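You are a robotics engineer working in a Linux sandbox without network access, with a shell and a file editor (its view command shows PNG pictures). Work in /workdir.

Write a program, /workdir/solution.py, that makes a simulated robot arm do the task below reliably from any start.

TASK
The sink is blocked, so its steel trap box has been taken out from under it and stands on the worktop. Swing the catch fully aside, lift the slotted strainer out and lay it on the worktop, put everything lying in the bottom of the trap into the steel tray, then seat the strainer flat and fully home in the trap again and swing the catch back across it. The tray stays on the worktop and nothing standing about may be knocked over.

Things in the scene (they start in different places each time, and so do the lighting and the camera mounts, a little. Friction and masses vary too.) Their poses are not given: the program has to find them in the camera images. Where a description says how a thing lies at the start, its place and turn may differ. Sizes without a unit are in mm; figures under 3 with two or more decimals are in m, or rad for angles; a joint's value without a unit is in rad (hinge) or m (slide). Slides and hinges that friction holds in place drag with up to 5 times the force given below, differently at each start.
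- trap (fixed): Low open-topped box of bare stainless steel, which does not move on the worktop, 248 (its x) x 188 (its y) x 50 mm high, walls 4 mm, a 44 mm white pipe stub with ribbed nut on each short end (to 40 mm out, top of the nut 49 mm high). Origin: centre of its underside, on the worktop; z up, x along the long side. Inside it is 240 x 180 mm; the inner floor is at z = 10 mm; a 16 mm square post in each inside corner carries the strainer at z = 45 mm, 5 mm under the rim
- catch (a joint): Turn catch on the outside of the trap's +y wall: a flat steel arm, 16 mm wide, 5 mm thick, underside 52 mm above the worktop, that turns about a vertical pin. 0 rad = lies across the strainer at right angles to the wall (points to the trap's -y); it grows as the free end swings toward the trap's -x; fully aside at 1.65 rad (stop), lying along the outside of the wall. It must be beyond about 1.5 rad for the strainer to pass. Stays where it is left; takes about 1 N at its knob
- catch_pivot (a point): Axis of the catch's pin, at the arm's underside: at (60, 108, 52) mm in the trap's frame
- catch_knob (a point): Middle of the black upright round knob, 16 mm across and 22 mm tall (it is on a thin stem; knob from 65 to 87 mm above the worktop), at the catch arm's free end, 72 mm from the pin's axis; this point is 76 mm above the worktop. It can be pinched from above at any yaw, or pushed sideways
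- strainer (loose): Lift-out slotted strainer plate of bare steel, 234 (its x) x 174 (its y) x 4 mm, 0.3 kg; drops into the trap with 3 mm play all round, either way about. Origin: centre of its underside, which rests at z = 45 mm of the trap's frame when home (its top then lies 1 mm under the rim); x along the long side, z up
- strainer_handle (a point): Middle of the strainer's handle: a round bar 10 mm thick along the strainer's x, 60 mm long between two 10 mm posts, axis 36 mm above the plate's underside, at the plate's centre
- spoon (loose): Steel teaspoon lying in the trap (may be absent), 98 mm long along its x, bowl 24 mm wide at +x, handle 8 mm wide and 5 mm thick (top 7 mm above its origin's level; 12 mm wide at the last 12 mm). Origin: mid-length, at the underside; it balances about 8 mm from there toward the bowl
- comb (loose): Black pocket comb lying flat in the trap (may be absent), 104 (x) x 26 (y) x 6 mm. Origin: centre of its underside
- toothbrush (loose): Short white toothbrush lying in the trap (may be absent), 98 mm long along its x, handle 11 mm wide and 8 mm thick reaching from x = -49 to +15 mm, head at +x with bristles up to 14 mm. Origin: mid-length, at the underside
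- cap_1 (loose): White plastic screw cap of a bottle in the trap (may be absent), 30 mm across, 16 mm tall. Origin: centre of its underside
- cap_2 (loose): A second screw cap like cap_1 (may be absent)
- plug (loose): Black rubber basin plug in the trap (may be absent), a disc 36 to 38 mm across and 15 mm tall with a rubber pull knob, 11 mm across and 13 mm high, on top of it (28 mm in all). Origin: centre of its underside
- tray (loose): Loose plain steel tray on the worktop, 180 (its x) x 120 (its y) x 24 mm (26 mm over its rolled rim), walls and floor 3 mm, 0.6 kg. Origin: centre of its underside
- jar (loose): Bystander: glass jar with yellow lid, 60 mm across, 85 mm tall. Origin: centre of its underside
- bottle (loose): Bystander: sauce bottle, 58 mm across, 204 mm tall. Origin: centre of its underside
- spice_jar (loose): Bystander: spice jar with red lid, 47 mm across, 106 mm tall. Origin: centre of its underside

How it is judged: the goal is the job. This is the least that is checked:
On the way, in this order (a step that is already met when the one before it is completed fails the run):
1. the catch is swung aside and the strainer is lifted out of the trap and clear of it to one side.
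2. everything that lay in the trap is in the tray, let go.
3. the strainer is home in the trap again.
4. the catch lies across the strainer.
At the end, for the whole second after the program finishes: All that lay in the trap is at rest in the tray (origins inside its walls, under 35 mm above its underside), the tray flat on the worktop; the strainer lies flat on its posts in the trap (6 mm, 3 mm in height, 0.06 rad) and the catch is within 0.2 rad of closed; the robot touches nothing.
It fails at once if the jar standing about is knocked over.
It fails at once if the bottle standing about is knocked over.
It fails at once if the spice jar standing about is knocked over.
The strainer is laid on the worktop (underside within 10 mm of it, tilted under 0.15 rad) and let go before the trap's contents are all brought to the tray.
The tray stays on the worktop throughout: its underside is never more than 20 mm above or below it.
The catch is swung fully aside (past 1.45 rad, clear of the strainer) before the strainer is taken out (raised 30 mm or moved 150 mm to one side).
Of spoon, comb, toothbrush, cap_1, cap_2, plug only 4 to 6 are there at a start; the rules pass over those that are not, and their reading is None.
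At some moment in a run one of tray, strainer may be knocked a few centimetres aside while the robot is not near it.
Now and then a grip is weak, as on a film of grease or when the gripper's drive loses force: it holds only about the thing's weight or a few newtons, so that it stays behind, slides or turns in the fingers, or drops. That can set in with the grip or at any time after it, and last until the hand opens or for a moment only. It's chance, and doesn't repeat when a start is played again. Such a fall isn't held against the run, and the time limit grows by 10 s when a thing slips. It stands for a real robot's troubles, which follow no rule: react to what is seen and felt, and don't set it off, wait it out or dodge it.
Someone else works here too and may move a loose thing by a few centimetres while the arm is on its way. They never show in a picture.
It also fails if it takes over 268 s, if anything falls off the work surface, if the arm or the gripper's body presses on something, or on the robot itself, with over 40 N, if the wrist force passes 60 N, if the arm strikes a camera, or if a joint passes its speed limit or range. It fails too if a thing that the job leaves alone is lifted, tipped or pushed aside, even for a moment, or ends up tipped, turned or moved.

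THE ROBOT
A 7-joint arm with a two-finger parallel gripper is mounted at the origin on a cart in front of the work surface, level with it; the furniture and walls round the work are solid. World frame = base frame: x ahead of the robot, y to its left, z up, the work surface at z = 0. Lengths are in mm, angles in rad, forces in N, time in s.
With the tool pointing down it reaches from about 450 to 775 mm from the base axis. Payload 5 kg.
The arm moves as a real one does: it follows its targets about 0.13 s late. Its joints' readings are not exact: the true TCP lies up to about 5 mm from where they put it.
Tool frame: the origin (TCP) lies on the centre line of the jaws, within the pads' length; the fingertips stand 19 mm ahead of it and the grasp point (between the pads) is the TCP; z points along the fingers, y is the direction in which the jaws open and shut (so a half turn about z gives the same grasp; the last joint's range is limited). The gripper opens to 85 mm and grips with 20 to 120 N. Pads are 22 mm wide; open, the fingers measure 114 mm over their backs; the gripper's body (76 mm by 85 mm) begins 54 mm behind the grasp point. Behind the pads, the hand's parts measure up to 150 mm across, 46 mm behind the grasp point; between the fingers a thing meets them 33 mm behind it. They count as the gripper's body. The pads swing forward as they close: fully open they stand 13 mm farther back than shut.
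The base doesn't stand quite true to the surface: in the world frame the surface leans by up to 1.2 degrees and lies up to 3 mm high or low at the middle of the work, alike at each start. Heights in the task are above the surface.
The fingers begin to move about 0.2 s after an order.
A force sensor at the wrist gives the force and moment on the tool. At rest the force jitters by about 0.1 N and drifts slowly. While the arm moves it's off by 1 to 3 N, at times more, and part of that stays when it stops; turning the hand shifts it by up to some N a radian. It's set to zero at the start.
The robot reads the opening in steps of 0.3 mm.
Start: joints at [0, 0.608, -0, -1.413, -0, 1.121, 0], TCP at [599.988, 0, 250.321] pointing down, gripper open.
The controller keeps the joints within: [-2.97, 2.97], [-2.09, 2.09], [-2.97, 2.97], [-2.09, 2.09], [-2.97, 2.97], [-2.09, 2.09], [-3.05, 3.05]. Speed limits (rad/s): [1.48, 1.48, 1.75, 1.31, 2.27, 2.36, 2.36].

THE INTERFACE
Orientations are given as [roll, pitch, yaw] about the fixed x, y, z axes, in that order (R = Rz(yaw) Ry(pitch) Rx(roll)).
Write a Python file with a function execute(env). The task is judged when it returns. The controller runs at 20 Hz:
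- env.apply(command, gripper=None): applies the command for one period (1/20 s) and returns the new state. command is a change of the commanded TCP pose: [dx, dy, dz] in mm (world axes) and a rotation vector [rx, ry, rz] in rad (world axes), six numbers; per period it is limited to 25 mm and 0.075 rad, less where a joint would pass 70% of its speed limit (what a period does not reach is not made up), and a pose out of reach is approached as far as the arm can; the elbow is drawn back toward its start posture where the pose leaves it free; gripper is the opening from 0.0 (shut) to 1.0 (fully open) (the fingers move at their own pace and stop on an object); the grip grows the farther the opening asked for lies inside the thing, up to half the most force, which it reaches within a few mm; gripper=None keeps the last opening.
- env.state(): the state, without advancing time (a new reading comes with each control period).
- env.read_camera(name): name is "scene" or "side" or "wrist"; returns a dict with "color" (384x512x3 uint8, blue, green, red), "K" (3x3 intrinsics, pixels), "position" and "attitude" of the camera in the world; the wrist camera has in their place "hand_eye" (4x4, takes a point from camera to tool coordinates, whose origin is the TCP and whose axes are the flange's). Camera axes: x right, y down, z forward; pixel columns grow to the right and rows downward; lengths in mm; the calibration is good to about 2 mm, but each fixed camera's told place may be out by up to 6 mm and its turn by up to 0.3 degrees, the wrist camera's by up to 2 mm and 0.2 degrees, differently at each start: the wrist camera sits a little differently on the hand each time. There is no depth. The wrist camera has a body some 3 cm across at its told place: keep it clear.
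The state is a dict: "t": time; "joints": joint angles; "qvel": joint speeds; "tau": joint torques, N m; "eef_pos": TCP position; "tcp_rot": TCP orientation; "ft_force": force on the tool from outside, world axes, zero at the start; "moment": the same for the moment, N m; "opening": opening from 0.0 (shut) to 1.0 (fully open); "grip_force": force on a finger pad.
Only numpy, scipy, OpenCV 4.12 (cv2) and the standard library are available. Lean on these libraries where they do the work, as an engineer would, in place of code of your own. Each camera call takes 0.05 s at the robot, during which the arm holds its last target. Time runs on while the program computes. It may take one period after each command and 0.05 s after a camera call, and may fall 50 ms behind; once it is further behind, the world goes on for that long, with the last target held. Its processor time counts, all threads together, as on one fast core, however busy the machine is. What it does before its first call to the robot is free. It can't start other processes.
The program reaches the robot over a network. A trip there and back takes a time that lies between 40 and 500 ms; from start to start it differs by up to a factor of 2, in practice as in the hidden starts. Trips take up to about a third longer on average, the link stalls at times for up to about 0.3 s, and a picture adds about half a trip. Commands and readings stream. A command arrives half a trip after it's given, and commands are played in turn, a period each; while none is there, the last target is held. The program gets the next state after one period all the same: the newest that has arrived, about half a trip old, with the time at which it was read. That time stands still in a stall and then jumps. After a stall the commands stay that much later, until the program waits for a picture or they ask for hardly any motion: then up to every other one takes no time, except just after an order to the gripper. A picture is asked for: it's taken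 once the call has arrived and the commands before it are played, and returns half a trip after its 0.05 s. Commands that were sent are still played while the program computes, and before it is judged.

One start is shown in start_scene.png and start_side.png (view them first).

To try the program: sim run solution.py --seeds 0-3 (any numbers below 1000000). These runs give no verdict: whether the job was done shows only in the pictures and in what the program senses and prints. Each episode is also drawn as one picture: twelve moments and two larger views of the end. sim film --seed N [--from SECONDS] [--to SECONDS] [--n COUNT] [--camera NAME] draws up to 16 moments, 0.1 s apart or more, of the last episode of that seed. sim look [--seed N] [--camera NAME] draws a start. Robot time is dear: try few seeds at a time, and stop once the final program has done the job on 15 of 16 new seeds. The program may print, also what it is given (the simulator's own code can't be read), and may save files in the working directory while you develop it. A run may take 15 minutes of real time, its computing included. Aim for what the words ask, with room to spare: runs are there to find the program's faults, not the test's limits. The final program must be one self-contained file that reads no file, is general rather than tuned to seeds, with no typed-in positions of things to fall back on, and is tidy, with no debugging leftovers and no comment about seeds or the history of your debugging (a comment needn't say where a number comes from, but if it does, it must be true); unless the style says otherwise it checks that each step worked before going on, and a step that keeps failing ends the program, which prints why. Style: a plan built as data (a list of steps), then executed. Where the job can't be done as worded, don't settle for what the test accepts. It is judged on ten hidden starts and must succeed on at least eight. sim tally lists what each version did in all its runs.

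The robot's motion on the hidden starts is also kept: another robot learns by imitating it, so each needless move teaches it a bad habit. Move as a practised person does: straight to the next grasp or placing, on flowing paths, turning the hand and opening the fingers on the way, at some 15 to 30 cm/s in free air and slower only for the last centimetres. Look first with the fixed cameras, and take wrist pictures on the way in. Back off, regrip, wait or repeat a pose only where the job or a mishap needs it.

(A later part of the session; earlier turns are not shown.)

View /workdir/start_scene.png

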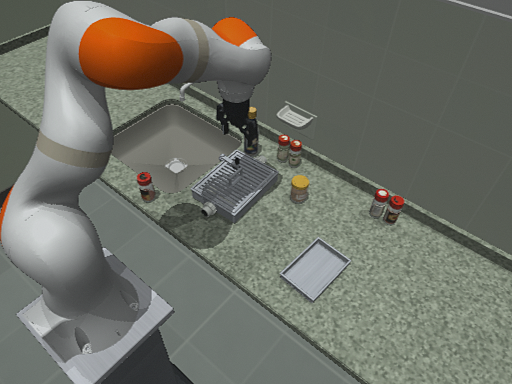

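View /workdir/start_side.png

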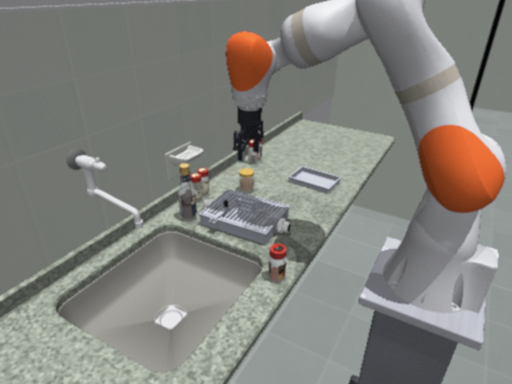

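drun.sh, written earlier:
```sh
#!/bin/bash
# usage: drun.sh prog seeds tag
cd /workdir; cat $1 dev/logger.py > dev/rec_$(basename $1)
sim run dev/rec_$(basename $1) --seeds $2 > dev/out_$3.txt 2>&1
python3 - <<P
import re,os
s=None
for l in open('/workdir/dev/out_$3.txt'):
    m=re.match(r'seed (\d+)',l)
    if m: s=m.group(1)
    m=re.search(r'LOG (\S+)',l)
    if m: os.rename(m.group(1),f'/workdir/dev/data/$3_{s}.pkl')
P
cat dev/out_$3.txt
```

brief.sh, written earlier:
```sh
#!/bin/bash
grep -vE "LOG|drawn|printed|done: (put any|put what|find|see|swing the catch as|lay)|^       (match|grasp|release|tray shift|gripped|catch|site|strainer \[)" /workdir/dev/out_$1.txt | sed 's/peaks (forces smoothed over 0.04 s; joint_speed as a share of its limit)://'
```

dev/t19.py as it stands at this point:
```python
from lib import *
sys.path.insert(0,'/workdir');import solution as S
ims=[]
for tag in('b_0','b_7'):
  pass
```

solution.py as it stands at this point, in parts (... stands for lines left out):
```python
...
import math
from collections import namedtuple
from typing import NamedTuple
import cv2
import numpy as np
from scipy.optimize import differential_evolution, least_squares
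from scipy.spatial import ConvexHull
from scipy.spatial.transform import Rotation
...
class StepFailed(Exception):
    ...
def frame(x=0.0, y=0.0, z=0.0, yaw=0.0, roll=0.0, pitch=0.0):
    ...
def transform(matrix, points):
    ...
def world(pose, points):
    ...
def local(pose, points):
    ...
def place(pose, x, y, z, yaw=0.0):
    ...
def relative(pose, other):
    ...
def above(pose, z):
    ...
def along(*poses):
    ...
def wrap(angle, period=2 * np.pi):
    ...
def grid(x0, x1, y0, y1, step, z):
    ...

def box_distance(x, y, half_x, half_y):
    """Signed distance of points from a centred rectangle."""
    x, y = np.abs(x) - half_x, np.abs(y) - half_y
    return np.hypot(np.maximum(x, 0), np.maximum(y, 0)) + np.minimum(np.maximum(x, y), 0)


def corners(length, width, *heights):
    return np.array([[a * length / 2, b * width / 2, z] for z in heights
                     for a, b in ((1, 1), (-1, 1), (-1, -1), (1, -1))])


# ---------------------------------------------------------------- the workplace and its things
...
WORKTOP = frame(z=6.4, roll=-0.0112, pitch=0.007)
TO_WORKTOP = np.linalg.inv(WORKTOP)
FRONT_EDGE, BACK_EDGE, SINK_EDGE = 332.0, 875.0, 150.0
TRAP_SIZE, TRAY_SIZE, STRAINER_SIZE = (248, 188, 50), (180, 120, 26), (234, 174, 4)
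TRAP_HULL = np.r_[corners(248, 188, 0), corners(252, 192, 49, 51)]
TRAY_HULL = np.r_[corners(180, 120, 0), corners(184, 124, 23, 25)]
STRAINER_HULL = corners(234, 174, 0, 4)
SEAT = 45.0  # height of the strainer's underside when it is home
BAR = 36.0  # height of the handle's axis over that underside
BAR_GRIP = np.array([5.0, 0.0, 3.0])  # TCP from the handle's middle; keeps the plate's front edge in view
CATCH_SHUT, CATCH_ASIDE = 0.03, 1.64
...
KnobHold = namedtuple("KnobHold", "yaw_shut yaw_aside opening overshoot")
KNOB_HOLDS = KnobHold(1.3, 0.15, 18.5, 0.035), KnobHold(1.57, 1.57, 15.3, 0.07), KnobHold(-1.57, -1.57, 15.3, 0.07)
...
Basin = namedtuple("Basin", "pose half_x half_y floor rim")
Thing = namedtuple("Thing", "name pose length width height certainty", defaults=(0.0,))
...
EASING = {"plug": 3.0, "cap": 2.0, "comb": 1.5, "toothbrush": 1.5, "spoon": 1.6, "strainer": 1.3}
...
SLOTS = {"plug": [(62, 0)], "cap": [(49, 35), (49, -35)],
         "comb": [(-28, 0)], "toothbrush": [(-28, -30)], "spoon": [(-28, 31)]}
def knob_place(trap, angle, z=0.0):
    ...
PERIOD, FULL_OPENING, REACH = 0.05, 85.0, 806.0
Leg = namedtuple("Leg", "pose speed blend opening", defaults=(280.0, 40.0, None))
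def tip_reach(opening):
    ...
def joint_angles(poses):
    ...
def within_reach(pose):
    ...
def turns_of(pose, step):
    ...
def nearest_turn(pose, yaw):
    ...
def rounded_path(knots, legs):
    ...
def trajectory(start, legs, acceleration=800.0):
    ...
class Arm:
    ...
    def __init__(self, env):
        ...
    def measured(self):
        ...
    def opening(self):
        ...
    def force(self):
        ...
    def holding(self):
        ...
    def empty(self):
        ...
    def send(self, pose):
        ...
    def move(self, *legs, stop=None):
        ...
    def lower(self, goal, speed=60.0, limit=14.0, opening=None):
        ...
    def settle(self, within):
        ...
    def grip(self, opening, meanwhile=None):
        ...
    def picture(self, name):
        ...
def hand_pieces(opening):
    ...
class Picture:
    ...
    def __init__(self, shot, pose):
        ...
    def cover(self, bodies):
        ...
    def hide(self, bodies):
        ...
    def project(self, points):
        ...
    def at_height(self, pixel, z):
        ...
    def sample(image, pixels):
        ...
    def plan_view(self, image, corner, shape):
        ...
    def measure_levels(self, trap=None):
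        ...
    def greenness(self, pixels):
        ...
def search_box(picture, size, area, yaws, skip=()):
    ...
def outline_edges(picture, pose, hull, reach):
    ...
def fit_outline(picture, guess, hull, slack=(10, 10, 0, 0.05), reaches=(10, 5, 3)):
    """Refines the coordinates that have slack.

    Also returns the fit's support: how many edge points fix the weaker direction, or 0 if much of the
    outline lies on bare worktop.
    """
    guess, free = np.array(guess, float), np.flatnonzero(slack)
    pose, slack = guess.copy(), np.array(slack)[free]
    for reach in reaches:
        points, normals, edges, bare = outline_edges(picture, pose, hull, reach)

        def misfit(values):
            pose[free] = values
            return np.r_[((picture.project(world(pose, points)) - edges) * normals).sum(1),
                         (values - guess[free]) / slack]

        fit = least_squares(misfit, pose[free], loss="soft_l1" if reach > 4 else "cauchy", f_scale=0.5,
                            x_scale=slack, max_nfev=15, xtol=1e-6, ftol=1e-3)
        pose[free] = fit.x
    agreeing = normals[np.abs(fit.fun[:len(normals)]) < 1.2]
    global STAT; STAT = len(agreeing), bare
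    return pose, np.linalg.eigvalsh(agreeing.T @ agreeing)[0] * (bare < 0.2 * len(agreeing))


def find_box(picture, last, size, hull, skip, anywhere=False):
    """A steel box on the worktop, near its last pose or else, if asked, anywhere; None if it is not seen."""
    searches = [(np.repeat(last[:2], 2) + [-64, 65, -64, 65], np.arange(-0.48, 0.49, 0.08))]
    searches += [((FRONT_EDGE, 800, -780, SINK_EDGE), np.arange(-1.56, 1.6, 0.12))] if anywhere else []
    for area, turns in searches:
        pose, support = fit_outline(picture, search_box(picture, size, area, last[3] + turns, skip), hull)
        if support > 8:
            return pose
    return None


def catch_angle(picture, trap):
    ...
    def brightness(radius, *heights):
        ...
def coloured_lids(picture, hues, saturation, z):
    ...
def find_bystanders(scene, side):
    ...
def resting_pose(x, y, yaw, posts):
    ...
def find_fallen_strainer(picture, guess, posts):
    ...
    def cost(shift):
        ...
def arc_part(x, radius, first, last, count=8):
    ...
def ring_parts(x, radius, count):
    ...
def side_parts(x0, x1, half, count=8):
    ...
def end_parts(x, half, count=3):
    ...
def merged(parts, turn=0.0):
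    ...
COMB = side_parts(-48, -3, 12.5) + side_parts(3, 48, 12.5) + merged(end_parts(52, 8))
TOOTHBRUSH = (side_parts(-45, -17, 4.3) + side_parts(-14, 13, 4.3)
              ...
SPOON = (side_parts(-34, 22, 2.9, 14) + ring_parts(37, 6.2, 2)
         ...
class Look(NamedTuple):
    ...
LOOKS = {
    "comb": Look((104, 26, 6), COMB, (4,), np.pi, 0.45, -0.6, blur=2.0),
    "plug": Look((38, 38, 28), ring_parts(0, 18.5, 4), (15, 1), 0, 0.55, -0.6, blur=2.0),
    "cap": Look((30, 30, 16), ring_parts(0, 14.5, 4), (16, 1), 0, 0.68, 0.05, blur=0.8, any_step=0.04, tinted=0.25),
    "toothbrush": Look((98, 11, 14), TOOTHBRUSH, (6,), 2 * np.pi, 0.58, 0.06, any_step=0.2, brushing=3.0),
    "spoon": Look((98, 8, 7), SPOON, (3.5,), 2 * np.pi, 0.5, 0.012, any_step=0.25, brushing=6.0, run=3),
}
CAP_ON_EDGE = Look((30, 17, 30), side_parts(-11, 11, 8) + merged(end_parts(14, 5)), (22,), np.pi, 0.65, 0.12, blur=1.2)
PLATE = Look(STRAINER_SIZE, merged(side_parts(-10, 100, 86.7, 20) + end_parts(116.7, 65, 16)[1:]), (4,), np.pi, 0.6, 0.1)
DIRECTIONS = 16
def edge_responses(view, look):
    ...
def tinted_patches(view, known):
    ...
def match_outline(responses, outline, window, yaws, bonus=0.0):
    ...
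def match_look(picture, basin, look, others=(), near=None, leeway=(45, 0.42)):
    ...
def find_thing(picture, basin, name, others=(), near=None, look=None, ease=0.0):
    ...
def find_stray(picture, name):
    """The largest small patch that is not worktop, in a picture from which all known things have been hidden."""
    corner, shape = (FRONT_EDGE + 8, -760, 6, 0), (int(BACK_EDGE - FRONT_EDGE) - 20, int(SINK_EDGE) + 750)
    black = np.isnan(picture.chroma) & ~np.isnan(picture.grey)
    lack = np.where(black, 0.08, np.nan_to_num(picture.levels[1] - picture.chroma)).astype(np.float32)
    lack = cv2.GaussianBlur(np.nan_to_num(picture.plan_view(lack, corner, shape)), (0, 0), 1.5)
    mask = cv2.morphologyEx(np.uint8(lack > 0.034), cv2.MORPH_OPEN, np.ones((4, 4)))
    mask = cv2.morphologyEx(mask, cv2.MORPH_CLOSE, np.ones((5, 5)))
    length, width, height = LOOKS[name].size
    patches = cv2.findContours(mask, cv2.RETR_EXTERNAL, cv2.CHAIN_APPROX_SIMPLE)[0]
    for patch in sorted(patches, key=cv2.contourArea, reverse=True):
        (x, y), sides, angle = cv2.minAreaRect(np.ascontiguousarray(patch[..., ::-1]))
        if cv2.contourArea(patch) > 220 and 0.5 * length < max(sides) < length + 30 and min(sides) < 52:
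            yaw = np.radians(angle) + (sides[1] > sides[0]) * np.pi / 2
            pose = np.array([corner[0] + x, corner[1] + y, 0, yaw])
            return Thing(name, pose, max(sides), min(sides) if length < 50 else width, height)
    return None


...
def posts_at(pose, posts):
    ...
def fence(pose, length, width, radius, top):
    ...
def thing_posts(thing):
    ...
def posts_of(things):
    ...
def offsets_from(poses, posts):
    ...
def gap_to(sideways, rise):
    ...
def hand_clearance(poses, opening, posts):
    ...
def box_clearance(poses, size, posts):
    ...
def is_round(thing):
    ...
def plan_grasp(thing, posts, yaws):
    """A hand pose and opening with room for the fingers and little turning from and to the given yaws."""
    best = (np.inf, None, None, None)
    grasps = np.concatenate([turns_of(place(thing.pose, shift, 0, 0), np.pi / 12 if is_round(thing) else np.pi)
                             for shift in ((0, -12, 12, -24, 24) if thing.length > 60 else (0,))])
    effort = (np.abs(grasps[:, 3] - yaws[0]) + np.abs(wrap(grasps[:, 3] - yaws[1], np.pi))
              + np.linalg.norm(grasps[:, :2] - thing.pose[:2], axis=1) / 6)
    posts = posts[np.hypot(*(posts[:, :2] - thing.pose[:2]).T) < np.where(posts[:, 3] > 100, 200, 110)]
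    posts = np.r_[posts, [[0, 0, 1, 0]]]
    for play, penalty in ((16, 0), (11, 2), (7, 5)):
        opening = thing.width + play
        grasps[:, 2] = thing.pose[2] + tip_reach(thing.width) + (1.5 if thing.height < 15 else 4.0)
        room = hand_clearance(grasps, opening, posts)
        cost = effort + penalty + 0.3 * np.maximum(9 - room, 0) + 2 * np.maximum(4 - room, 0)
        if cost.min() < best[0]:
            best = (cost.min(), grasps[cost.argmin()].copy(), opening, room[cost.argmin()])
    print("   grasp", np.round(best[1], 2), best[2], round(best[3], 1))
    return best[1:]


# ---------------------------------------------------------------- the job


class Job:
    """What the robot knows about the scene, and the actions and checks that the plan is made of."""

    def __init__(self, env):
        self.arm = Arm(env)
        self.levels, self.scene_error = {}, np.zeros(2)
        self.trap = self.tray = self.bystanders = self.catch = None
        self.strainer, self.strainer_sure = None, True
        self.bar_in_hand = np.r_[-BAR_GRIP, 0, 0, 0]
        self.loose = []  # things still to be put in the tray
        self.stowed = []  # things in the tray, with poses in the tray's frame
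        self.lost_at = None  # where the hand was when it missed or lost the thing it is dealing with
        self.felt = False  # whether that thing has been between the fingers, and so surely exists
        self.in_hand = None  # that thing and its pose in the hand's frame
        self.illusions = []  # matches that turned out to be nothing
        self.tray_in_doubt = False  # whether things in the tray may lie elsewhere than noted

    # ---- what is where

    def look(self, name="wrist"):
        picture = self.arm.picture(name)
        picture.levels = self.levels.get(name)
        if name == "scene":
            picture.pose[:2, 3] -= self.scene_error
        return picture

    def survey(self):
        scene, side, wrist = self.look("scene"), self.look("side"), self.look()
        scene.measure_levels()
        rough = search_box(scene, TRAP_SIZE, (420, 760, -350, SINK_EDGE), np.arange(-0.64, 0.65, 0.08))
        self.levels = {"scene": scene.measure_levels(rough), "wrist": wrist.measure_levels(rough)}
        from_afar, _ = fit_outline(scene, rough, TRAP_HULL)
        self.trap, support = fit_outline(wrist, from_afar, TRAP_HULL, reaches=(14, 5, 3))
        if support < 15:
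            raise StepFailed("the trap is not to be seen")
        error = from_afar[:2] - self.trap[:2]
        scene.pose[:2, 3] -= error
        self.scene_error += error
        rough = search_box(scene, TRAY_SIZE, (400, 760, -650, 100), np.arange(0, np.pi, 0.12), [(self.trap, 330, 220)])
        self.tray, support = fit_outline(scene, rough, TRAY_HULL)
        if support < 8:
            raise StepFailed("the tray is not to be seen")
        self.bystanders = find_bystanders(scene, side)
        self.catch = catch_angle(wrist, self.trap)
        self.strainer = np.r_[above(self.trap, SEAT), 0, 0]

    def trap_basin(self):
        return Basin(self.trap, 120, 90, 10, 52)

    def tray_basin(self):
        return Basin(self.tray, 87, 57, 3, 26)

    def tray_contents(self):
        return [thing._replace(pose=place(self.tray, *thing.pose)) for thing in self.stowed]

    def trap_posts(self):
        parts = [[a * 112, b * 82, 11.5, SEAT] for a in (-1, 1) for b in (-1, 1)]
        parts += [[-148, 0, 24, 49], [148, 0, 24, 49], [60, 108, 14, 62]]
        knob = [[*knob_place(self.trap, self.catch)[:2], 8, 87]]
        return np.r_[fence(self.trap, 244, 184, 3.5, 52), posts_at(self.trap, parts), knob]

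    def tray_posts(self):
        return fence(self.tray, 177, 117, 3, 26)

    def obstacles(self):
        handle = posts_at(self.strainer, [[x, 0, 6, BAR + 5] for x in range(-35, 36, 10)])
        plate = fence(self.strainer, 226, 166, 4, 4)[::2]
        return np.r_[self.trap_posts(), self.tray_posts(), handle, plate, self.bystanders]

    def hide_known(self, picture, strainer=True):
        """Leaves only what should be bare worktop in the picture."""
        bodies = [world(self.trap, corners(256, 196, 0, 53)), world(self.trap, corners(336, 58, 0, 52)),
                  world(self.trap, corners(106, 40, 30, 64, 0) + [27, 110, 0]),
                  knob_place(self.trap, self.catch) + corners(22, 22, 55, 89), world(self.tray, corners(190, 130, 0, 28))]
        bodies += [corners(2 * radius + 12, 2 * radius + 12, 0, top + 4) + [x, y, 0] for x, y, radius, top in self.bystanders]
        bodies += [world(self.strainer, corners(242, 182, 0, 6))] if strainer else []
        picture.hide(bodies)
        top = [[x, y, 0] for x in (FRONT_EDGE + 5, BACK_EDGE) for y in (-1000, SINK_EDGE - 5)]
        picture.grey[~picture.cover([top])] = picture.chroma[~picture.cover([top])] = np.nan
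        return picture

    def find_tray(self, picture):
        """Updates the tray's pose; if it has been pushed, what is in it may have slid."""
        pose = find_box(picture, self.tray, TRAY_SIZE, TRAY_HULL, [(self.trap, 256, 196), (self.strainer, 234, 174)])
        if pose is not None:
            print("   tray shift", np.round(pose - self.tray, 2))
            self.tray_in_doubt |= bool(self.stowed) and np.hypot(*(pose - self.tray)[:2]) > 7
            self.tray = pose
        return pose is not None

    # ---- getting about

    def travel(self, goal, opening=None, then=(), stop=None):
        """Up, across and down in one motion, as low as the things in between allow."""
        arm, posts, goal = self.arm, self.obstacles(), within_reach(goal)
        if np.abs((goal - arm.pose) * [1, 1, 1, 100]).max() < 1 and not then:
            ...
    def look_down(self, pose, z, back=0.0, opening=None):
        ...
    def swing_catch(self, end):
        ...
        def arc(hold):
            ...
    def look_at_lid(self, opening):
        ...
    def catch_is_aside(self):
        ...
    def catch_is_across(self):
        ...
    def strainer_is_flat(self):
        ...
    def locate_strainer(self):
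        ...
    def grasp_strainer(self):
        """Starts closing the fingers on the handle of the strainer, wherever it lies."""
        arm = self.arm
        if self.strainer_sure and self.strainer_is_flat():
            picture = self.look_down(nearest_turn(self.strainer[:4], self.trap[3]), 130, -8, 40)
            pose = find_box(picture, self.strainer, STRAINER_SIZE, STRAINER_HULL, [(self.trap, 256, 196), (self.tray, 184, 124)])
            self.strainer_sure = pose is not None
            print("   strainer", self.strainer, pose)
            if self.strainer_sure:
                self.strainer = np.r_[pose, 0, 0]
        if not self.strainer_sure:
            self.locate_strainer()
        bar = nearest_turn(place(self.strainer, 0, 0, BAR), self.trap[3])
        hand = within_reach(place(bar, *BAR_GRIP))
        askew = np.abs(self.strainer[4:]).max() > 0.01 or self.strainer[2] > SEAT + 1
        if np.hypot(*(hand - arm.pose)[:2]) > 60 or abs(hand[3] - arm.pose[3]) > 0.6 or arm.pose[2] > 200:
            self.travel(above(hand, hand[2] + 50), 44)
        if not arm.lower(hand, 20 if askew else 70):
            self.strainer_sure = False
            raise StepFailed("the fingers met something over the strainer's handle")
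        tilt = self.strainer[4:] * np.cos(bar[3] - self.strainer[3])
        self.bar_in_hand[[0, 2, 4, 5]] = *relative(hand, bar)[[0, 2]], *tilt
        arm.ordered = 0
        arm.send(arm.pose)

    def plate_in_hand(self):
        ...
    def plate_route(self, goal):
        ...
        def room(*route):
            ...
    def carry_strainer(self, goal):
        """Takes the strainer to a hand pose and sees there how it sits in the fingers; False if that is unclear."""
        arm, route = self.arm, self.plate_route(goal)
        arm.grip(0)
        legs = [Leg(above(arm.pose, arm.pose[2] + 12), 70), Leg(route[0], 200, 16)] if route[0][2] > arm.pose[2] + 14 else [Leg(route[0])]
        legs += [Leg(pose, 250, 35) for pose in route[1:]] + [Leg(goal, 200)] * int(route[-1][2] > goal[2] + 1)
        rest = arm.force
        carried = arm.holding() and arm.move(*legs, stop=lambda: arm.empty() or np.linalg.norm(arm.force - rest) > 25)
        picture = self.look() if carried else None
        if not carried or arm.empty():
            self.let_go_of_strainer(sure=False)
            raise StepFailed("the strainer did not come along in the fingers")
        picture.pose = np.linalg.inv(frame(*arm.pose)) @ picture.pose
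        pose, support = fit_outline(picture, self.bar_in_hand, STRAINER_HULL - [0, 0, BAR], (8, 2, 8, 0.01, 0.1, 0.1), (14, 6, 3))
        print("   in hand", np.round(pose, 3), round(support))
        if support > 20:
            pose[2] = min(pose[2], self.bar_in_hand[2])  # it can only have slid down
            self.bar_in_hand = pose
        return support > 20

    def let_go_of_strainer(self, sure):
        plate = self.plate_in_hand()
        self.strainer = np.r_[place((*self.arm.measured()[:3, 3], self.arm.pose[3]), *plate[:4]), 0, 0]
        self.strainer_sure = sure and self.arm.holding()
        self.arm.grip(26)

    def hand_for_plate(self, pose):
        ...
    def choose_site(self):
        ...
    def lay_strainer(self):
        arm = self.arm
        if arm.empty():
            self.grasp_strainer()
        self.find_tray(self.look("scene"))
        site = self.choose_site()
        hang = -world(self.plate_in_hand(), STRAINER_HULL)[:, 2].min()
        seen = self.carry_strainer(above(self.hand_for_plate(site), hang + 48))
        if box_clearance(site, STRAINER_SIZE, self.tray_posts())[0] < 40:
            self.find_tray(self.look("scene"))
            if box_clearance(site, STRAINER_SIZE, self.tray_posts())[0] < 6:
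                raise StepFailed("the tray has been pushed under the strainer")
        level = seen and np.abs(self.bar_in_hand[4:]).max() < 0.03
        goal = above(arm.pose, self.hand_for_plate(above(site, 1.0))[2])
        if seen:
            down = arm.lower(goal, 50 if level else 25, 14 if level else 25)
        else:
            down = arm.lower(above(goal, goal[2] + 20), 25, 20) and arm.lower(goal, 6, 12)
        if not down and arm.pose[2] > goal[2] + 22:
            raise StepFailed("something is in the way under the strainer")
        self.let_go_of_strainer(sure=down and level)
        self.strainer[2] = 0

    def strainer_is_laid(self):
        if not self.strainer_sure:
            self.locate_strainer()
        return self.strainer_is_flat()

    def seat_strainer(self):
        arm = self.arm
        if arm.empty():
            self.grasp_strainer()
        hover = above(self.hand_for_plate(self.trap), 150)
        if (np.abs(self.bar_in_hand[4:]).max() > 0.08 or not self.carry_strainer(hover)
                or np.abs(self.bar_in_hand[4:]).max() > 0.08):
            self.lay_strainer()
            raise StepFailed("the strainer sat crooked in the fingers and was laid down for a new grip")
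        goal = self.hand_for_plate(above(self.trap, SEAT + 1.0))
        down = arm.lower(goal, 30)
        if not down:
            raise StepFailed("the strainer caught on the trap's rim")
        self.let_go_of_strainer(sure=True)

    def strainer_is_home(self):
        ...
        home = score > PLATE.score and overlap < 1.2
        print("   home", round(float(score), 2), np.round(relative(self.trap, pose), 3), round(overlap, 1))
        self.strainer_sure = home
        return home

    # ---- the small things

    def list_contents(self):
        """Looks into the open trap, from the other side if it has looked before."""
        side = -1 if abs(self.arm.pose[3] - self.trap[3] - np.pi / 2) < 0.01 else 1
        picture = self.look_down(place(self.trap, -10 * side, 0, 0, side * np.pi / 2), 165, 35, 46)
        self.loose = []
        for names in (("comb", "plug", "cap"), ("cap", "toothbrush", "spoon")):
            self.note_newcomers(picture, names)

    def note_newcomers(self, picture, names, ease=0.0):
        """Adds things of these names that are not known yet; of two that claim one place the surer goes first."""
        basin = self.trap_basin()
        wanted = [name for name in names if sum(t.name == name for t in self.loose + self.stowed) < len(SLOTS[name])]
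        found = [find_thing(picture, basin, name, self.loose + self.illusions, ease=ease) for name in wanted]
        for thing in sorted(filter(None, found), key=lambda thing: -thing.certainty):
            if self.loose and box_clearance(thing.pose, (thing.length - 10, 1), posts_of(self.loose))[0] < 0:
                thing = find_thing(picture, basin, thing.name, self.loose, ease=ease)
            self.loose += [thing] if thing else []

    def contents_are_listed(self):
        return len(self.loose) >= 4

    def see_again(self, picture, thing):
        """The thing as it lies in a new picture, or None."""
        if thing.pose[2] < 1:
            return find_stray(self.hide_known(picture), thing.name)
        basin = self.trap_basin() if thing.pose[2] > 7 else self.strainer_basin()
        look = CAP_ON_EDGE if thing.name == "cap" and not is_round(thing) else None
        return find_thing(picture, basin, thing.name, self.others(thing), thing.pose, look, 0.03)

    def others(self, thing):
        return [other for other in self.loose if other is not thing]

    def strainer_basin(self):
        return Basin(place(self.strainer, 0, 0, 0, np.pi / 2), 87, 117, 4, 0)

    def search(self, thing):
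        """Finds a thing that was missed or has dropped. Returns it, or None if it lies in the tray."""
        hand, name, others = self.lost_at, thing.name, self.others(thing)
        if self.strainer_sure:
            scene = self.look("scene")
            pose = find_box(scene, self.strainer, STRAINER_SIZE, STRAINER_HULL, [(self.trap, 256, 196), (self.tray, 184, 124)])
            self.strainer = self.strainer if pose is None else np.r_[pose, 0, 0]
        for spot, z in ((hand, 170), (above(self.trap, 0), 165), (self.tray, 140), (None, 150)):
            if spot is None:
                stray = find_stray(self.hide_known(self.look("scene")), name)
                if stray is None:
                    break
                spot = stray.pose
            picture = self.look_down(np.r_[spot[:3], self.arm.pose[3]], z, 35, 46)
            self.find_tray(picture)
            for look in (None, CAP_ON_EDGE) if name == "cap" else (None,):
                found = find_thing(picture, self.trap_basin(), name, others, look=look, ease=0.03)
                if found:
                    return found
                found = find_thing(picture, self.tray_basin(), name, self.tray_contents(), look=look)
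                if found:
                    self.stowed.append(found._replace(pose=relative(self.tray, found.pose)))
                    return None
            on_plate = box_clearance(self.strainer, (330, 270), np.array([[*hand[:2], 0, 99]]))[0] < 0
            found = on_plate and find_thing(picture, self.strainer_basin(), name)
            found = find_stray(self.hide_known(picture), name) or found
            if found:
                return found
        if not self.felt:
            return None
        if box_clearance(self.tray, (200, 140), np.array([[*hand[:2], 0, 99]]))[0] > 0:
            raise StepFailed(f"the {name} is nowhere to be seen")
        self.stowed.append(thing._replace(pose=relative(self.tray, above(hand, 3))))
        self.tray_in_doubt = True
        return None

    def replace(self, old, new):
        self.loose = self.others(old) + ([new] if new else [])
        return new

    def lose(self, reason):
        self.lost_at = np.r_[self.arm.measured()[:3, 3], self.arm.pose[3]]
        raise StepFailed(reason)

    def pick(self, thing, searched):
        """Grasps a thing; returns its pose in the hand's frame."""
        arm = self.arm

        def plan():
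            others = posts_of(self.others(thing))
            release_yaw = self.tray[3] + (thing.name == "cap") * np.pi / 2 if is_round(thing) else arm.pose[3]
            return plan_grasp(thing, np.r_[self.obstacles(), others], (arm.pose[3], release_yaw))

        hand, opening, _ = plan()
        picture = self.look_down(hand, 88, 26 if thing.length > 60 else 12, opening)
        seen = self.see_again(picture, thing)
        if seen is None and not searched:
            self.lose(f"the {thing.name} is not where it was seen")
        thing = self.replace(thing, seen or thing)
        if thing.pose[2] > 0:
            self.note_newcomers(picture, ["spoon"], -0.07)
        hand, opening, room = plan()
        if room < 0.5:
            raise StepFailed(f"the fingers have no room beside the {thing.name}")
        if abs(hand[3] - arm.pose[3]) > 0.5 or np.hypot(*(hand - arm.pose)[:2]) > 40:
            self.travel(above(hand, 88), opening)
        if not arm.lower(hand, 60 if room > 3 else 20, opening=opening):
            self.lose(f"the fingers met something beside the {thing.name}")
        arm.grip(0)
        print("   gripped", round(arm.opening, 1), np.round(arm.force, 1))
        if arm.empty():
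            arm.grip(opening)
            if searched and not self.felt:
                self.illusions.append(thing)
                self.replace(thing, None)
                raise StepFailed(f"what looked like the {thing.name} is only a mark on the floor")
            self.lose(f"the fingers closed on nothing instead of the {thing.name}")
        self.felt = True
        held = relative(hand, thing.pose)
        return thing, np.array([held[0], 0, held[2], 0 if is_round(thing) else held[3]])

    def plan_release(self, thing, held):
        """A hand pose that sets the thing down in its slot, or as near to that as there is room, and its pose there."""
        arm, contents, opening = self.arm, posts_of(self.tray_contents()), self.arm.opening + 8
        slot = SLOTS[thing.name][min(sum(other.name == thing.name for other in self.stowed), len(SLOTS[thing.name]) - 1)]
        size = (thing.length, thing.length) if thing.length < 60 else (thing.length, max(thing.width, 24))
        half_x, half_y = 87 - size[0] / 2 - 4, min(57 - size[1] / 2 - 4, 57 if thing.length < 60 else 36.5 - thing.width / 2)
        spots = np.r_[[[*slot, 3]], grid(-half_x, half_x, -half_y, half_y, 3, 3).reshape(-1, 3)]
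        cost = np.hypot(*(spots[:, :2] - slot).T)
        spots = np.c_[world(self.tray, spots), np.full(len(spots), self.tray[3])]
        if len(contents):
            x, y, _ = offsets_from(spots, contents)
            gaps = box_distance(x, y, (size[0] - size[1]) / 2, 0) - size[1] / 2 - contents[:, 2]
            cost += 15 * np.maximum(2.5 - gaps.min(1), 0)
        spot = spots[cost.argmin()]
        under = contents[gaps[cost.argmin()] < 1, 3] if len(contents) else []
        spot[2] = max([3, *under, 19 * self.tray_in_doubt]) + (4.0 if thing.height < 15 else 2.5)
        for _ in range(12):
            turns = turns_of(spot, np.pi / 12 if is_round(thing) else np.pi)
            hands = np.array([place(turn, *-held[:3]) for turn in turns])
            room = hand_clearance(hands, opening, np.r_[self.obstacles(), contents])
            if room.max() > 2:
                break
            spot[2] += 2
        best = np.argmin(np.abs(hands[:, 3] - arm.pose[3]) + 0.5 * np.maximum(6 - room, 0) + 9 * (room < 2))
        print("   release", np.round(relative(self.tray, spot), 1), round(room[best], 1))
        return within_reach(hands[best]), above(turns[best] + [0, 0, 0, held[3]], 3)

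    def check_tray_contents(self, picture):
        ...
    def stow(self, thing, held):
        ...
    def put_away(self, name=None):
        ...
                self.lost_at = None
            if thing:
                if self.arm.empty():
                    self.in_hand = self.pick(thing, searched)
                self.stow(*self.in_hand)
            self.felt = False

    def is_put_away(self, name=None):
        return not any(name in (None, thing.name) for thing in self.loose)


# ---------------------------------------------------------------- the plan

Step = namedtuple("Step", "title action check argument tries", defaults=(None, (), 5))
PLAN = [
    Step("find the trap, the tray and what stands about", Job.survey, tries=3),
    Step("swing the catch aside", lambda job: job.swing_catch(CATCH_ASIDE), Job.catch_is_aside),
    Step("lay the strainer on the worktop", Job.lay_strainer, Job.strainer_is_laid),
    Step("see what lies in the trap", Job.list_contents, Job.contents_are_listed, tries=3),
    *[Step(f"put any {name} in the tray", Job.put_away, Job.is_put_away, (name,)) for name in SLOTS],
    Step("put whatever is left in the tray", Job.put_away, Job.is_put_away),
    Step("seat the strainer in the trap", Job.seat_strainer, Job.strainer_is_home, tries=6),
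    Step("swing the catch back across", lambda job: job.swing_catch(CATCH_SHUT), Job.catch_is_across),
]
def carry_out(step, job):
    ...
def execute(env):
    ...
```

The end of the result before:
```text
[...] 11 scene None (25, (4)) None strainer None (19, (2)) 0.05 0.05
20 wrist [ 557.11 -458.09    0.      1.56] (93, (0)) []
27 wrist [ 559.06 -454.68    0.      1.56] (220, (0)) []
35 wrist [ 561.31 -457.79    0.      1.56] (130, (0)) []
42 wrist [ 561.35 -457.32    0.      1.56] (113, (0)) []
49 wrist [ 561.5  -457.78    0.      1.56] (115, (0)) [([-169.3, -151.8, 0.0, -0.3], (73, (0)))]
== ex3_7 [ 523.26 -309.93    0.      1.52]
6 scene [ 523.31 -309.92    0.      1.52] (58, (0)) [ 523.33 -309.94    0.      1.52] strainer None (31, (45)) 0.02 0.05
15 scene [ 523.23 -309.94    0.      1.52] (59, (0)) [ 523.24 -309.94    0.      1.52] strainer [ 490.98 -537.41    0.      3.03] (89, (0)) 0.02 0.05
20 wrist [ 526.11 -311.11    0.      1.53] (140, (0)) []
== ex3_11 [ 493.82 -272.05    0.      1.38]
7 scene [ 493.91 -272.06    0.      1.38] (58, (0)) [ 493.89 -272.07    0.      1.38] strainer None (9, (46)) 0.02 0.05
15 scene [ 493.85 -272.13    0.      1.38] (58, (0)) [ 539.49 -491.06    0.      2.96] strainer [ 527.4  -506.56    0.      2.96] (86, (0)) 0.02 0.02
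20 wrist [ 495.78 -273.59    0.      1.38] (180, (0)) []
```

```bash
cd /workdir && cat > dev/patch2.py <<'E'
s=open('/workdir/solution.py').read()
def rep(a,b):
    global s
    assert s.count(a)==1,(s.count(a),a)
    s=s.replace(a,b)
def between(a,b,new):
    global s
    assert s.count(a)==1,a
    i=s.index(a);j=s.index(b,i);s=s[:i]+new+s[j:]
rep("    global STAT; STAT = len(agreeing), bare\n","")
rep('''        if support > 8:
            return pose
    return None
''','''        if support > 8 and not any(lies_over(pose, *box) for box in skip):
            return pose
    return None
''')
rep('''def corners(length''','''def lies_over(point, pose, length, width):
    return box_distance(*local(pose[:4], point[:3])[:2], length / 2, width / 2) < 0


def corners(length''')
between("        self.loose = []  # things still","    # ---- what is where",'''        self.loose = []  # things still to be put in the tray
        self.stowed = []  # things in the tray, with poses in the tray's frame
        self.unsure_height = 0  # height of the tallest of those that may lie elsewhere in the tray than noted
        self.held = None  # pose in the hand's frame of the loose thing that is being carried
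        self.lost_at = None  # where the hand was when it missed or lost that thing
        self.felt = False  # whether that thing has been between the fingers, and so surely exists
        self.illusions = []  # matches that turned out to be nothing
        self.surveys = 0

''')
between("    def find_tray(self, picture):","    # ---- getting about",'''    def find_tray(self, picture=None):
        """Updates the tray's pose from a wrist picture, or else from the scene camera if it has clearly moved."""
        from_afar, skip = picture is None, [(self.trap, 256, 196), (self.strainer, 234, 174)]
        pose = find_box(picture or self.look("scene"), self.tray, TRAY_SIZE, TRAY_HULL, skip, from_afar)
        if pose is None:
            return False
        pushed = np.linalg.norm((pose - self.tray) * [1, 1, 1, 90]) > (12 if from_afar else 8)
        print("   tray shift", from_afar, np.round(pose - self.tray, 2))
        if pushed:
            self.unsure_height = max([0] + [thing.height for thing in self.stowed])
        if pushed or not from_afar:
            self.tray = pose
        return True

    def find_strainer(self, picture=None):
        """Updates the pose of the strainer lying flat, from a wrist picture or else from the scene camera."""
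        from_afar, skip = picture is None, [(self.trap, 256, 196), (self.tray, 184, 124)]
        pose = find_box(picture or self.look("scene"), self.strainer[:4], STRAINER_SIZE, STRAINER_HULL, skip, from_afar)
        if pose is not None:
            print("   strainer shift", from_afar, np.round(pose - self.strainer[:4], 2))
            self.strainer = np.r_[pose, 0, 0]
        return pose is not None

''')
between("        if self.strainer_sure and self.strainer_is_flat():\n            picture","        if not self.strainer_sure:\n            self.locate_strainer()\n        bar",'''        if self.strainer_sure and self.strainer_is_flat():
            view = nearest_turn(self.strainer[:4], self.trap[3])
            if not self.find_strainer(self.look_down(view, 130, -8, 40)):
                if self.find_strainer() and np.hypot(*(self.strainer[:2] - view[:2])) > 20:
                    raise StepFailed("the strainer has been pushed away")
                self.strainer_sure = False
''')
rep('''        self.find_tray(self.look("scene"))
        site =''','''        self.find_tray()
        site =''')
rep('''            self.find_tray(self.look("scene"))
            if box_cl''','''            self.find_tray()
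            if box_cl''')
between("        if seen:\n            down = arm.lower(goal, 50","        if not down and arm.pose[2] > goal[2] + 22",'''        down = arm.lower(goal, 50 if level else 25, 14, arm.opening + EASING["strainer"])
''')
rep('''        down = arm.lower(goal, 30)
        if not down:
''','''        if not arm.lower(goal, 35, 14, arm.opening + EASING["strainer"]):
''')
between("    def list_contents(self):","    def contents_are_listed",'''    def list_contents(self):
        """Looks into the open trap; from the other side, and less strictly, if it has looked before."""
        side = (-1) ** self.surveys
        picture = self.look_down(place(self.trap, -10 * side, 0, 0, side * np.pi / 2), 165, 35, 46)
        for names in (("comb", "plug", "cap"), ("cap", "toothbrush", "spoon")):
            self.note_newcomers(picture, names, 0.05 * self.surveys)
        self.surveys += 1

    def note_newcomers(self, picture, names, ease):
        """Adds things of these names that are not known yet; of two that claim one place the surer goes first."""
        basin = self.trap_basin()
        wanted = [name for name in names if sum(t.name == name for t in self.loose + self.stowed) < len(SLOTS[name])]
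        found = [find_thing(picture, basin, name, self.loose + self.illusions, ease=ease) for name in wanted]
        for thing in sorted(filter(None, found), key=lambda thing: -thing.certainty):
            if self.loose and box_clearance(thing.pose, (thing.length - 10, 1), posts_of(self.loose))[0] < 0:
                thing = find_thing(picture, basin, thing.name, self.loose + self.illusions, ease=ease)
            self.loose += [thing] if thing else []

''')
rep("self.others(thing), thing.pose, look, 0.03)","self.others(thing), thing.pose, look, 0.05)")
between("    def search(self, thing):","    def lose(self",'''    def search(self, thing):
        """Finds a thing that was missed or has dropped. Returns it, or None if it lies in the tray or never was."""
        hand, name, others = self.lost_at, thing.name, self.others(thing) + self.illusions
        if not self.felt:
            picture = self.look_down(np.r_[self.trap[:3], self.arm.pose[3]], 165, 35, 46)
            return find_thing(picture, self.trap_basin(), name, others)
        self.find_tray()
        self.find_strainer()
        stray = find_stray(self.hide_known(self.look("scene")), name)
        spots = [hand, self.trap, self.tray] + ([stray.pose] if stray else [])
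        on_edge = []
        while spots:
            spots.sort(key=lambda spot: np.hypot(*(spot - self.arm.pose)[:2]))
            picture = self.look_down(np.r_[spots[0][:3], self.arm.pose[3]], 165, 35, 46)
            spots = [spot for spot in spots[1:] if np.hypot(*(spot - spots[0])[:2]) > 30]
            if self.find_tray(picture) and self.unsure_height:
                self.check_tray_contents(picture)
            places = [(self.trap_basin(), others), (self.tray_basin(), self.tray_contents())]
            found = [find_thing(picture, basin, name, known) for basin, known in places]
            if name == "cap":
                on_edge += [find_thing(picture, basin, name, known, look=CAP_ON_EDGE) for basin, known in places]
            if lies_over(hand, self.strainer, 330, 270):
                found.append(find_thing(picture, self.strainer_basin(), name, ease=-0.1))
            found.append(find_stray(self.hide_known(picture), name))
            if any(found):
                break
        if not any(found + on_edge) and not lies_over(hand, self.tray, 200, 140):
            raise StepFailed(f"the {name} is nowhere to be seen")
        found = max(filter(None, found if any(found) else on_edge), key=lambda match: match.certainty, default=None)
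        if found and not lies_over(found.pose, self.tray, 174, 114):
            return found
        self.stowed.append((found or thing)._replace(pose=relative(self.tray, found.pose if found else above(hand, 3))))
        self.unsure_height = max(self.unsure_height, 0 if found else thing.height)
        return None

    def replace(self, old, new):
        self.loose = ([new] if new else []) + self.others(old)
        return new

''')
rep("            return Thing(name, pose, max(sides), min(sides) if length < 50 else width, height)","            return Thing(name, pose, max(sides), min(sides) if length < 50 else width, height, 0.15)")
rep('''        self.lost_at = np.r_[self.arm.measured()[:3, 3], self.arm.pose[3]]
''','''        self.held, self.lost_at = None, np.r_[self.arm.measured()[:3, 3], self.arm.pose[3]]
''')
rep('''        """Grasps a thing; returns its pose in the hand's frame."""''','''        """Grasps a thing, looking out for things missed so far and for the tray while the fingers close."""''')
rep('''        hand, opening, _ = plan()
''','''        def look_round():
            self.find_tray()
            self.note_newcomers(picture, SLOTS if thing.pose[2] > 7 else (), -0.05)

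        hand, opening, _ = plan()
''')
rep('''        if thing.pose[2] > 0:
            self.note_newcomers(picture, ["spoon"], -0.07)
''','')
rep('''        arm.grip(0)
        print("   gripped"''','''        arm.grip(0, look_round)
        print("   gripped"''')
rep('''        return thing, np.array([held[0], 0, held[2], 0 if is_round(thing) else held[3]])
''','''        self.held = np.array([held[0], 0, held[2], 0 if is_round(thing) else held[3]])
''')
between("    def plan_release(self","    def is_put_away",'''    def plan_release(self, thing):
        """A hand pose that sets the thing down in its slot, or as near to it as there is room, and its pose there."""
        arm, held, contents = self.arm, self.held, posts_of(self.tray_contents())
        slots = SLOTS[thing.name]
        slot = slots[min(sum(other.name == thing.name for other in self.stowed), len(slots) - 1)]
        width = thing.length if thing.length < 60 else max(thing.width, 24)
        half_x, half_y = 83 - thing.length / 2, 53 - width / 2 if thing.length < 60 else 36.5 - thing.width / 2
        spots = np.r_[[[*slot, 3]], grid(-half_x, half_x, -half_y, half_y, 3, 3).reshape(-1, 3)]
        cost = np.hypot(*(spots[:, :2] - slot).T)
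        spots = np.c_[world(self.tray, spots), np.full(len(spots), self.tray[3])]
        cost += 60 * np.maximum(np.abs(np.hypot(spots[:, 0], spots[:, 1]) - 615) - 180, 0)
        if len(contents):
            x, y, _ = offsets_from(spots, contents)
            gaps = box_distance(x, y, (thing.length - width) / 2, 0) - width / 2 - contents[:, 2]
            cost += (np.clip(2.5 - gaps, 0, 8) * (contents[:, 3] + 5)).max(1)
            spots[:, 2] = np.where(gaps < 1, contents[:, 3], 3).max(1)
        spot = spots[cost.argmin()]
        spot[2] = max(spot[2], 2 + self.unsure_height) + 2.5
        for _ in range(12):
            turns = turns_of(spot, np.pi / 12 if is_round(thing) else np.pi)
            hands = np.array([place(turn, *-held[:3]) for turn in turns])
            room = hand_clearance(hands, arm.opening + 8, np.r_[self.obstacles(), contents])
            if room.max() > 2:
                break
            spot[2] += 2
        best = np.argmin(np.abs(hands[:, 3] - arm.pose[3]) + 0.5 * np.maximum(6 - room, 0) + 9 * (room < 2))
        print("   release", np.round(relative(self.tray, spot), 1), round(room[best], 1))
        return within_reach(hands[best]), above(turns[best] + [0, 0, 0, held[3]], 3)

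    def check_tray_contents(self, picture):
        """Finds what is in the tray anew, as it slides when the tray is pushed."""
        seen, missed = [], []
        for thing in sorted(self.tray_contents(), key=lambda thing: list(LOOKS).index(thing.name)):
            found = find_thing(picture, self.tray_basin(), thing.name, seen)
            (seen if found else missed).append(found or thing)
        self.stowed = [thing._replace(pose=relative(self.tray, thing.pose)) for thing in seen + missed]
        self.unsure_height = max([0] + [thing.height for thing in missed])

    def stow(self, thing):
        arm = self.arm
        hand, _ = self.plan_release(thing)
        view = above(place(hand, -10, 0, 0), 105)
        if self.unsure_height:
            view = place((*self.tray[:2], 150, hand[3]), -35, 0, 0)
        if not self.travel(view, stop=arm.empty):
            if np.hypot(*(arm.measured()[:2, 3] - thing.pose[:2])) < 25:
                self.held = None
                raise StepFailed(f"the {thing.name} stayed behind")
            self.lose(f"the {thing.name} slipped from the fingers")
        picture = self.look()
        picture.hide([world(place(arm.pose, *self.held), corners(thing.length + 4, thing.width + 4, 0, thing.height))])
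        if not self.find_tray(picture):
            if not self.find_tray():
                self.travel(above(place(self.trap, 0, 0, 0, arm.pose[3] - self.trap[3]), 150))
                self.find_tray()
            self.unsure_height = max([1] + [other.height for other in self.stowed])
            raise StepFailed("the tray is not where it was")
        if self.unsure_height:
            self.check_tray_contents(picture)
        hand, pose = self.plan_release(thing)
        if np.hypot(*(hand - arm.pose)[:2]) > 45 or abs(hand[3] - arm.pose[3]) > 0.5:
            self.travel(above(hand, 90), stop=arm.empty)
        opening = arm.opening
        down = arm.holding() and arm.lower(hand, 70, opening=opening + EASING[thing.name])
        kept = arm.holding()
        print("   eased", round(opening, 1), round(arm.opening, 1), round(arm.state["grip_force"], 1))
        arm.grip(opening + 9, self.find_strainer)
        if not (down and kept):
            self.lose(f"the {thing.name} did not go down cleanly in the tray")
        self.stowed.append(thing._replace(pose=relative(self.tray, pose)))
        self.replace(thing, None)

    def put_away(self, name=None):
        """Brings every loose thing of this name, or of any name, to the tray; the one in hand comes first."""
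        while not self.is_put_away(name):
            thing = next(thing for thing in self.loose if name in (None, thing.name))
            searched = self.lost_at is not None
            if searched:
                thing = self.replace(thing, self.search(thing))
                self.lost_at = None
            if thing:
                if self.held is None:
                    self.pick(thing, searched)
                    thing = self.loose[0]
                self.stow(thing)
            self.held, self.felt = None, False

''')
rep("        self.arm.grip(26)\n","""        print("   eased", round(self.arm.opening, 1), round(self.arm.state["grip_force"], 1))
        self.arm.grip(26)
""")
open('/workdir/solution.py','w').write(s)
E
python3 dev/patch2.py && python3 -c "import solution" && sed -i 's/tray shift|/tray shift|strainer shift|/' dev/brief.sh && dev/drun.sh solution.py 0,3,6,7 d >/dev/null; grep -vE "grasp|LOG|match" dev/out_d.txt
```

```text
seed 0: stopped at 36.84 s: the force at the wrist passed 60 N (36.84 s, 0.33 s of it while the program computed)
  peaks (forces smoothed over 0.04 s; joint_speed as a share of its limit): {'wrist_N': 60.98, 'joint_speed': 0.55}
  printed:
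    0.5 s, done: find the trap, the tray and what stands about
       catch 1.632
    5.4 s, done: swing the catch aside
       tray shift True [-0.01 -0.16  0.    0.  ]
       site [ 496.    -524.       0.      -0.189] [ 45.767 167.684 225.98 ]
       in hand [-4.793 -0.158 -3.149 -0.     0.006  0.001] 72
       eased 9.2 18.9
    10.3 s, done: lay the strainer on the worktop
    12.8 s, done: see what lies in the trap
       tray shift True [-0.1  -0.17  0.    0.  ]
       gripped 32.8 [-5.6 -0.1 19.4]
       release [62.   0.   5.5  0. ] 12.5
    16.5 s, put any plug in the tray: the plug stayed behind
       tray shift True [ 0.01 -0.13  0.   -0.  ]
       gripped 32.8 [-5.6 -0.9 19.2]
       release [62.   0.   5.5  0. ] 12.5
       tray shift True [-0.26 -0.43  0.   -0.  ]
    21.2 s, put any plug in the tray: the tray is not where it was
       release [62.   0.   5.5  0. ] 12.5
       tray shift False [4.1  2.99 0.   0.01]
       release [62.  -0.   5.5  0. ] 12.5
       eased 32.5 35.5 2.8
       strainer shift True [-4.3  -0.57  0.   -0.01]
    23.3 s, done: put any plug in the tray
       tray shift True [-4.18 -3.12  0.   -0.01]
       gripped 26.9 [-0.7 -1.2  9.8]
       release [49.  35.   5.5  0. ] 4.5
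       tray shift False [ 0.6  -0.26  0.    0.  ]
       release [49.  35.   5.5  0. ] 4.5
       eased 26.9 29.0 8.1
       strainer shift True [-0.09 -0.02  0.   -0.  ]
       tray shift True [-4.72 -2.86  0.   -0.01]
       gripped 26.9 [-1.1 -0.6 12.2]
       release [ 49.  -35.    5.5   0. ] 4.5
       tray shift False [-0.15 -1.16  0.   -0.  ]
       release [ 49.  -35.    5.5   0. ] 3.4
       eased 29.3 31.3 0.0
seed 3: ran (54.14 s, 0.57 s of it while the program computed)
  peaks (forces smoothed over 0.04 s; joint_speed as a share of its limit): {'wrist_N': 10.72, 'joint_speed': 0.56}; upsets: ['tray was moved 25 mm at 7.3 s', 'strainer knocked at 29.9 s']
  printed:
    0.3 s, done: find the trap, the tray and what stands about
       catch 1.63
    5.5 s, done: swing the catch aside
       tray shift True [ 0.04 -0.03  0.   -0.  ]
       site [ 472.    -564.       0.       0.035] [ 51.254 215.131 347.965]
       in hand [-5.704  0.443 -2.849 -0.001  0.007 -0.003] 72
       eased 9.2 19.0
    11.2 s, done: lay the strainer on the worktop
    14.2 s, done: see what lies in the trap
    14.2 s, done: put any plug in the tray
       tray shift True [-12.44  21.42   0.     0.  ]
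       gripped 26.9 [-1.9 -0.3  7.7]
       release [49.  35.   5.5  0. ] 4.5
       tray shift False [ 1.66 -0.61  0.   -0.  ]
       release [49.  35.   5.5  0. ] 4.5
       eased 26.9 29.0 8.5
       strainer shift True [-1.36  2.88  0.    0.  ]
       tray shift True [-1.67  0.54  0.    0.  ]
       gripped 26.9 [-2.1 -0.2  9.8]
       release [ 49.  -35.    5.5   0. ] 4.5
       tray shift False [ 0.2  -0.86  0.    0.  ]
       release [ 49.  -35.    5.5   0. ] 4.5
       eased 26.9 29.0 8.4
       strainer shift True [ 0.    0.01  0.   -0.  ]
    26.7 s, done: put any cap in the tray
    26.7 s, done: put any comb in the tray
       tray shift True [-1.89  1.37  0.   -0.  ]
       gripped 8.6 [-2.1  0.2  9.1]
       release [-28.  -30.    5.5   0. ] 2.7
       tray shift False [-0.52 -1.81  0.    0.  ]
       release [-28.  -30.    5.5   0. ] 2.7
       eased 8.6 10.1 20.6
       strainer shift True [-22.34  67.02   0.    -0.  ]
    32.6 s, done: put any toothbrush in the tray
       tray shift True [-1.41  3.39  0.   -0.  ]
       gripped 5.3 [-0.8 -0.1  4.1]
       release [-28.   31.    5.5   0. ] 3.3
       tray shift False [ 0.98  0.94  0.   -0.  ]
       release [-28.   31.    5.5   0. ] 3.3
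       eased 5.3 7.1 22.1
       strainer shift True [ 0.03 -0.    0.   -0.  ]
    39.0 s, done: put any spoon in the tray
    39.0 s, done: put whatever is left in the tray
       strainer shift False [ 1.55 -2.11  0.   -0.  ]
       in hand [-5.186  0.3   -3.908  0.001 -0.003 -0.003] 57
       eased 9.2 18.7
       catch 1.63
       home 0.94 [-0.  0. 45.  0.] -3.0
    47.8 s, done: seat the strainer in the trap
       catch 0.043
    52.8 s, done: swing the catch back across
seed 6: stopped at 35.92 s: the force at the wrist passed 60 N (35.92 s, 0.47 s of it while the program computed)
  peaks (forces smoothed over 0.04 s; joint_speed as a share of its limit): {'wrist_N': 69.48, 'joint_speed': 0.54}; upsets: ['tray knocked at 17.8 s']
  printed:
    0.3 s, done: find the trap, the tray and what stands about
       catch 1.615
    5.9 s, done: swing the catch aside
       tray shift True [-0.07  0.01  0.   -0.  ]
       site [ 488.    -484.       0.      -0.247] [ 46.098 174.114 332.739]
       in hand [-5.849 -0.097 -1.538  0.     0.006 -0.001] 72
       eased 9.2 19.0
    11.2 s, done: lay the strainer on the worktop
    14.2 s, done: see what lies in the trap
       tray shift True [-0.14 -0.05  0.    0.  ]
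       gripped 32.8 [-4.9 -1.5 17.2]
       release [62.   0.   5.5  0. ] 12.5
       tray shift False [14.44 65.4   0.    0.  ]
       release [62.  -0.   5.5  0. ] 12.5
       eased 32.8 35.8 0.0
       strainer shift True [-1.73 -2.99  0.   -0.  ]
    21.4 s, put any plug in the tray: the plug did not go down cleanly in the tray
       tray shift True [-0.7  -5.15  0.   -0.  ]
       strainer shift True [-0.05  0.05  0.   -0.  ]
       tray shift False [-0.26  0.23  0.    0.  ]
    22.9 s, done: put any plug in the tray
       tray shift True [-0.29 -5.1   0.   -0.  ]
       gripped 26.9 [-2.  -0.9 11.5]
       release [49.  35.   5.5  0. ] 4.5
       tray shift False [ 1.93 -1.51  0.   -0.  ]
       release [49.  35.   5.5  0. ] 4.5
       eased 26.9 29.0 8.4
       strainer shift True [-0.01  0.01  0.    0.  ]
       tray shift True [-2.09 -3.63  0.   -0.  ]
       gripped 26.9 [-1.3 -0.6  8.2]
       release [ 49.  -35.    5.5   0. ] 4.5
       tray shift False [-0.47 -1.32  0.    0.  ]
       release [ 49.  -35.    5.5   0. ] 3.4
seed 7: stopped at 19.55 s: the force at the wrist passed 60 N (19.55 s, 0.52 s of it while the program computed)
  peaks (forces smoothed over 0.04 s; joint_speed as a share of its limit): {'wrist_N': 60.07, 'joint_speed': 0.51}
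  printed:
    0.3 s, done: find the trap, the tray and what stands about
       catch 1.638
    5.3 s, done: swing the catch aside
       tray shift True [-0.02 -0.11  0.   -0.  ]
       site [ 496.    -540.       0.      -0.105] [ 50.304 173.721 385.702]
       in hand [-4.609  1.182 -2.616  0.001  0.004  0.002] 72
       eased 9.2 19.1
    10.8 s, done: lay the strainer on the worktop
    14.1 s, done: see what lies in the trap
       tray shift True [ 0.03 -0.03  0.   -0.  ]
       gripped 32.8 [-4.6 -0.  14.3]
       release [62.  -0.   5.5  0. ] 12.5
       tray shift False [ 3.07 -1.71  0.    0.01]
       release [62.   0.   5.5  0. ] 12.5
       eased 32.8 35.8 3.6
seed 0 drawn, picture: /workdir/pics/film_50_0.png
seed 3 drawn, picture: /workdir/pics/film_50_3.png
seed 6 drawn, picture: /workdir/pics/film_50_6.png
seed 7 drawn, picture: /workdir/pics/film_50_7.png
4 run
```

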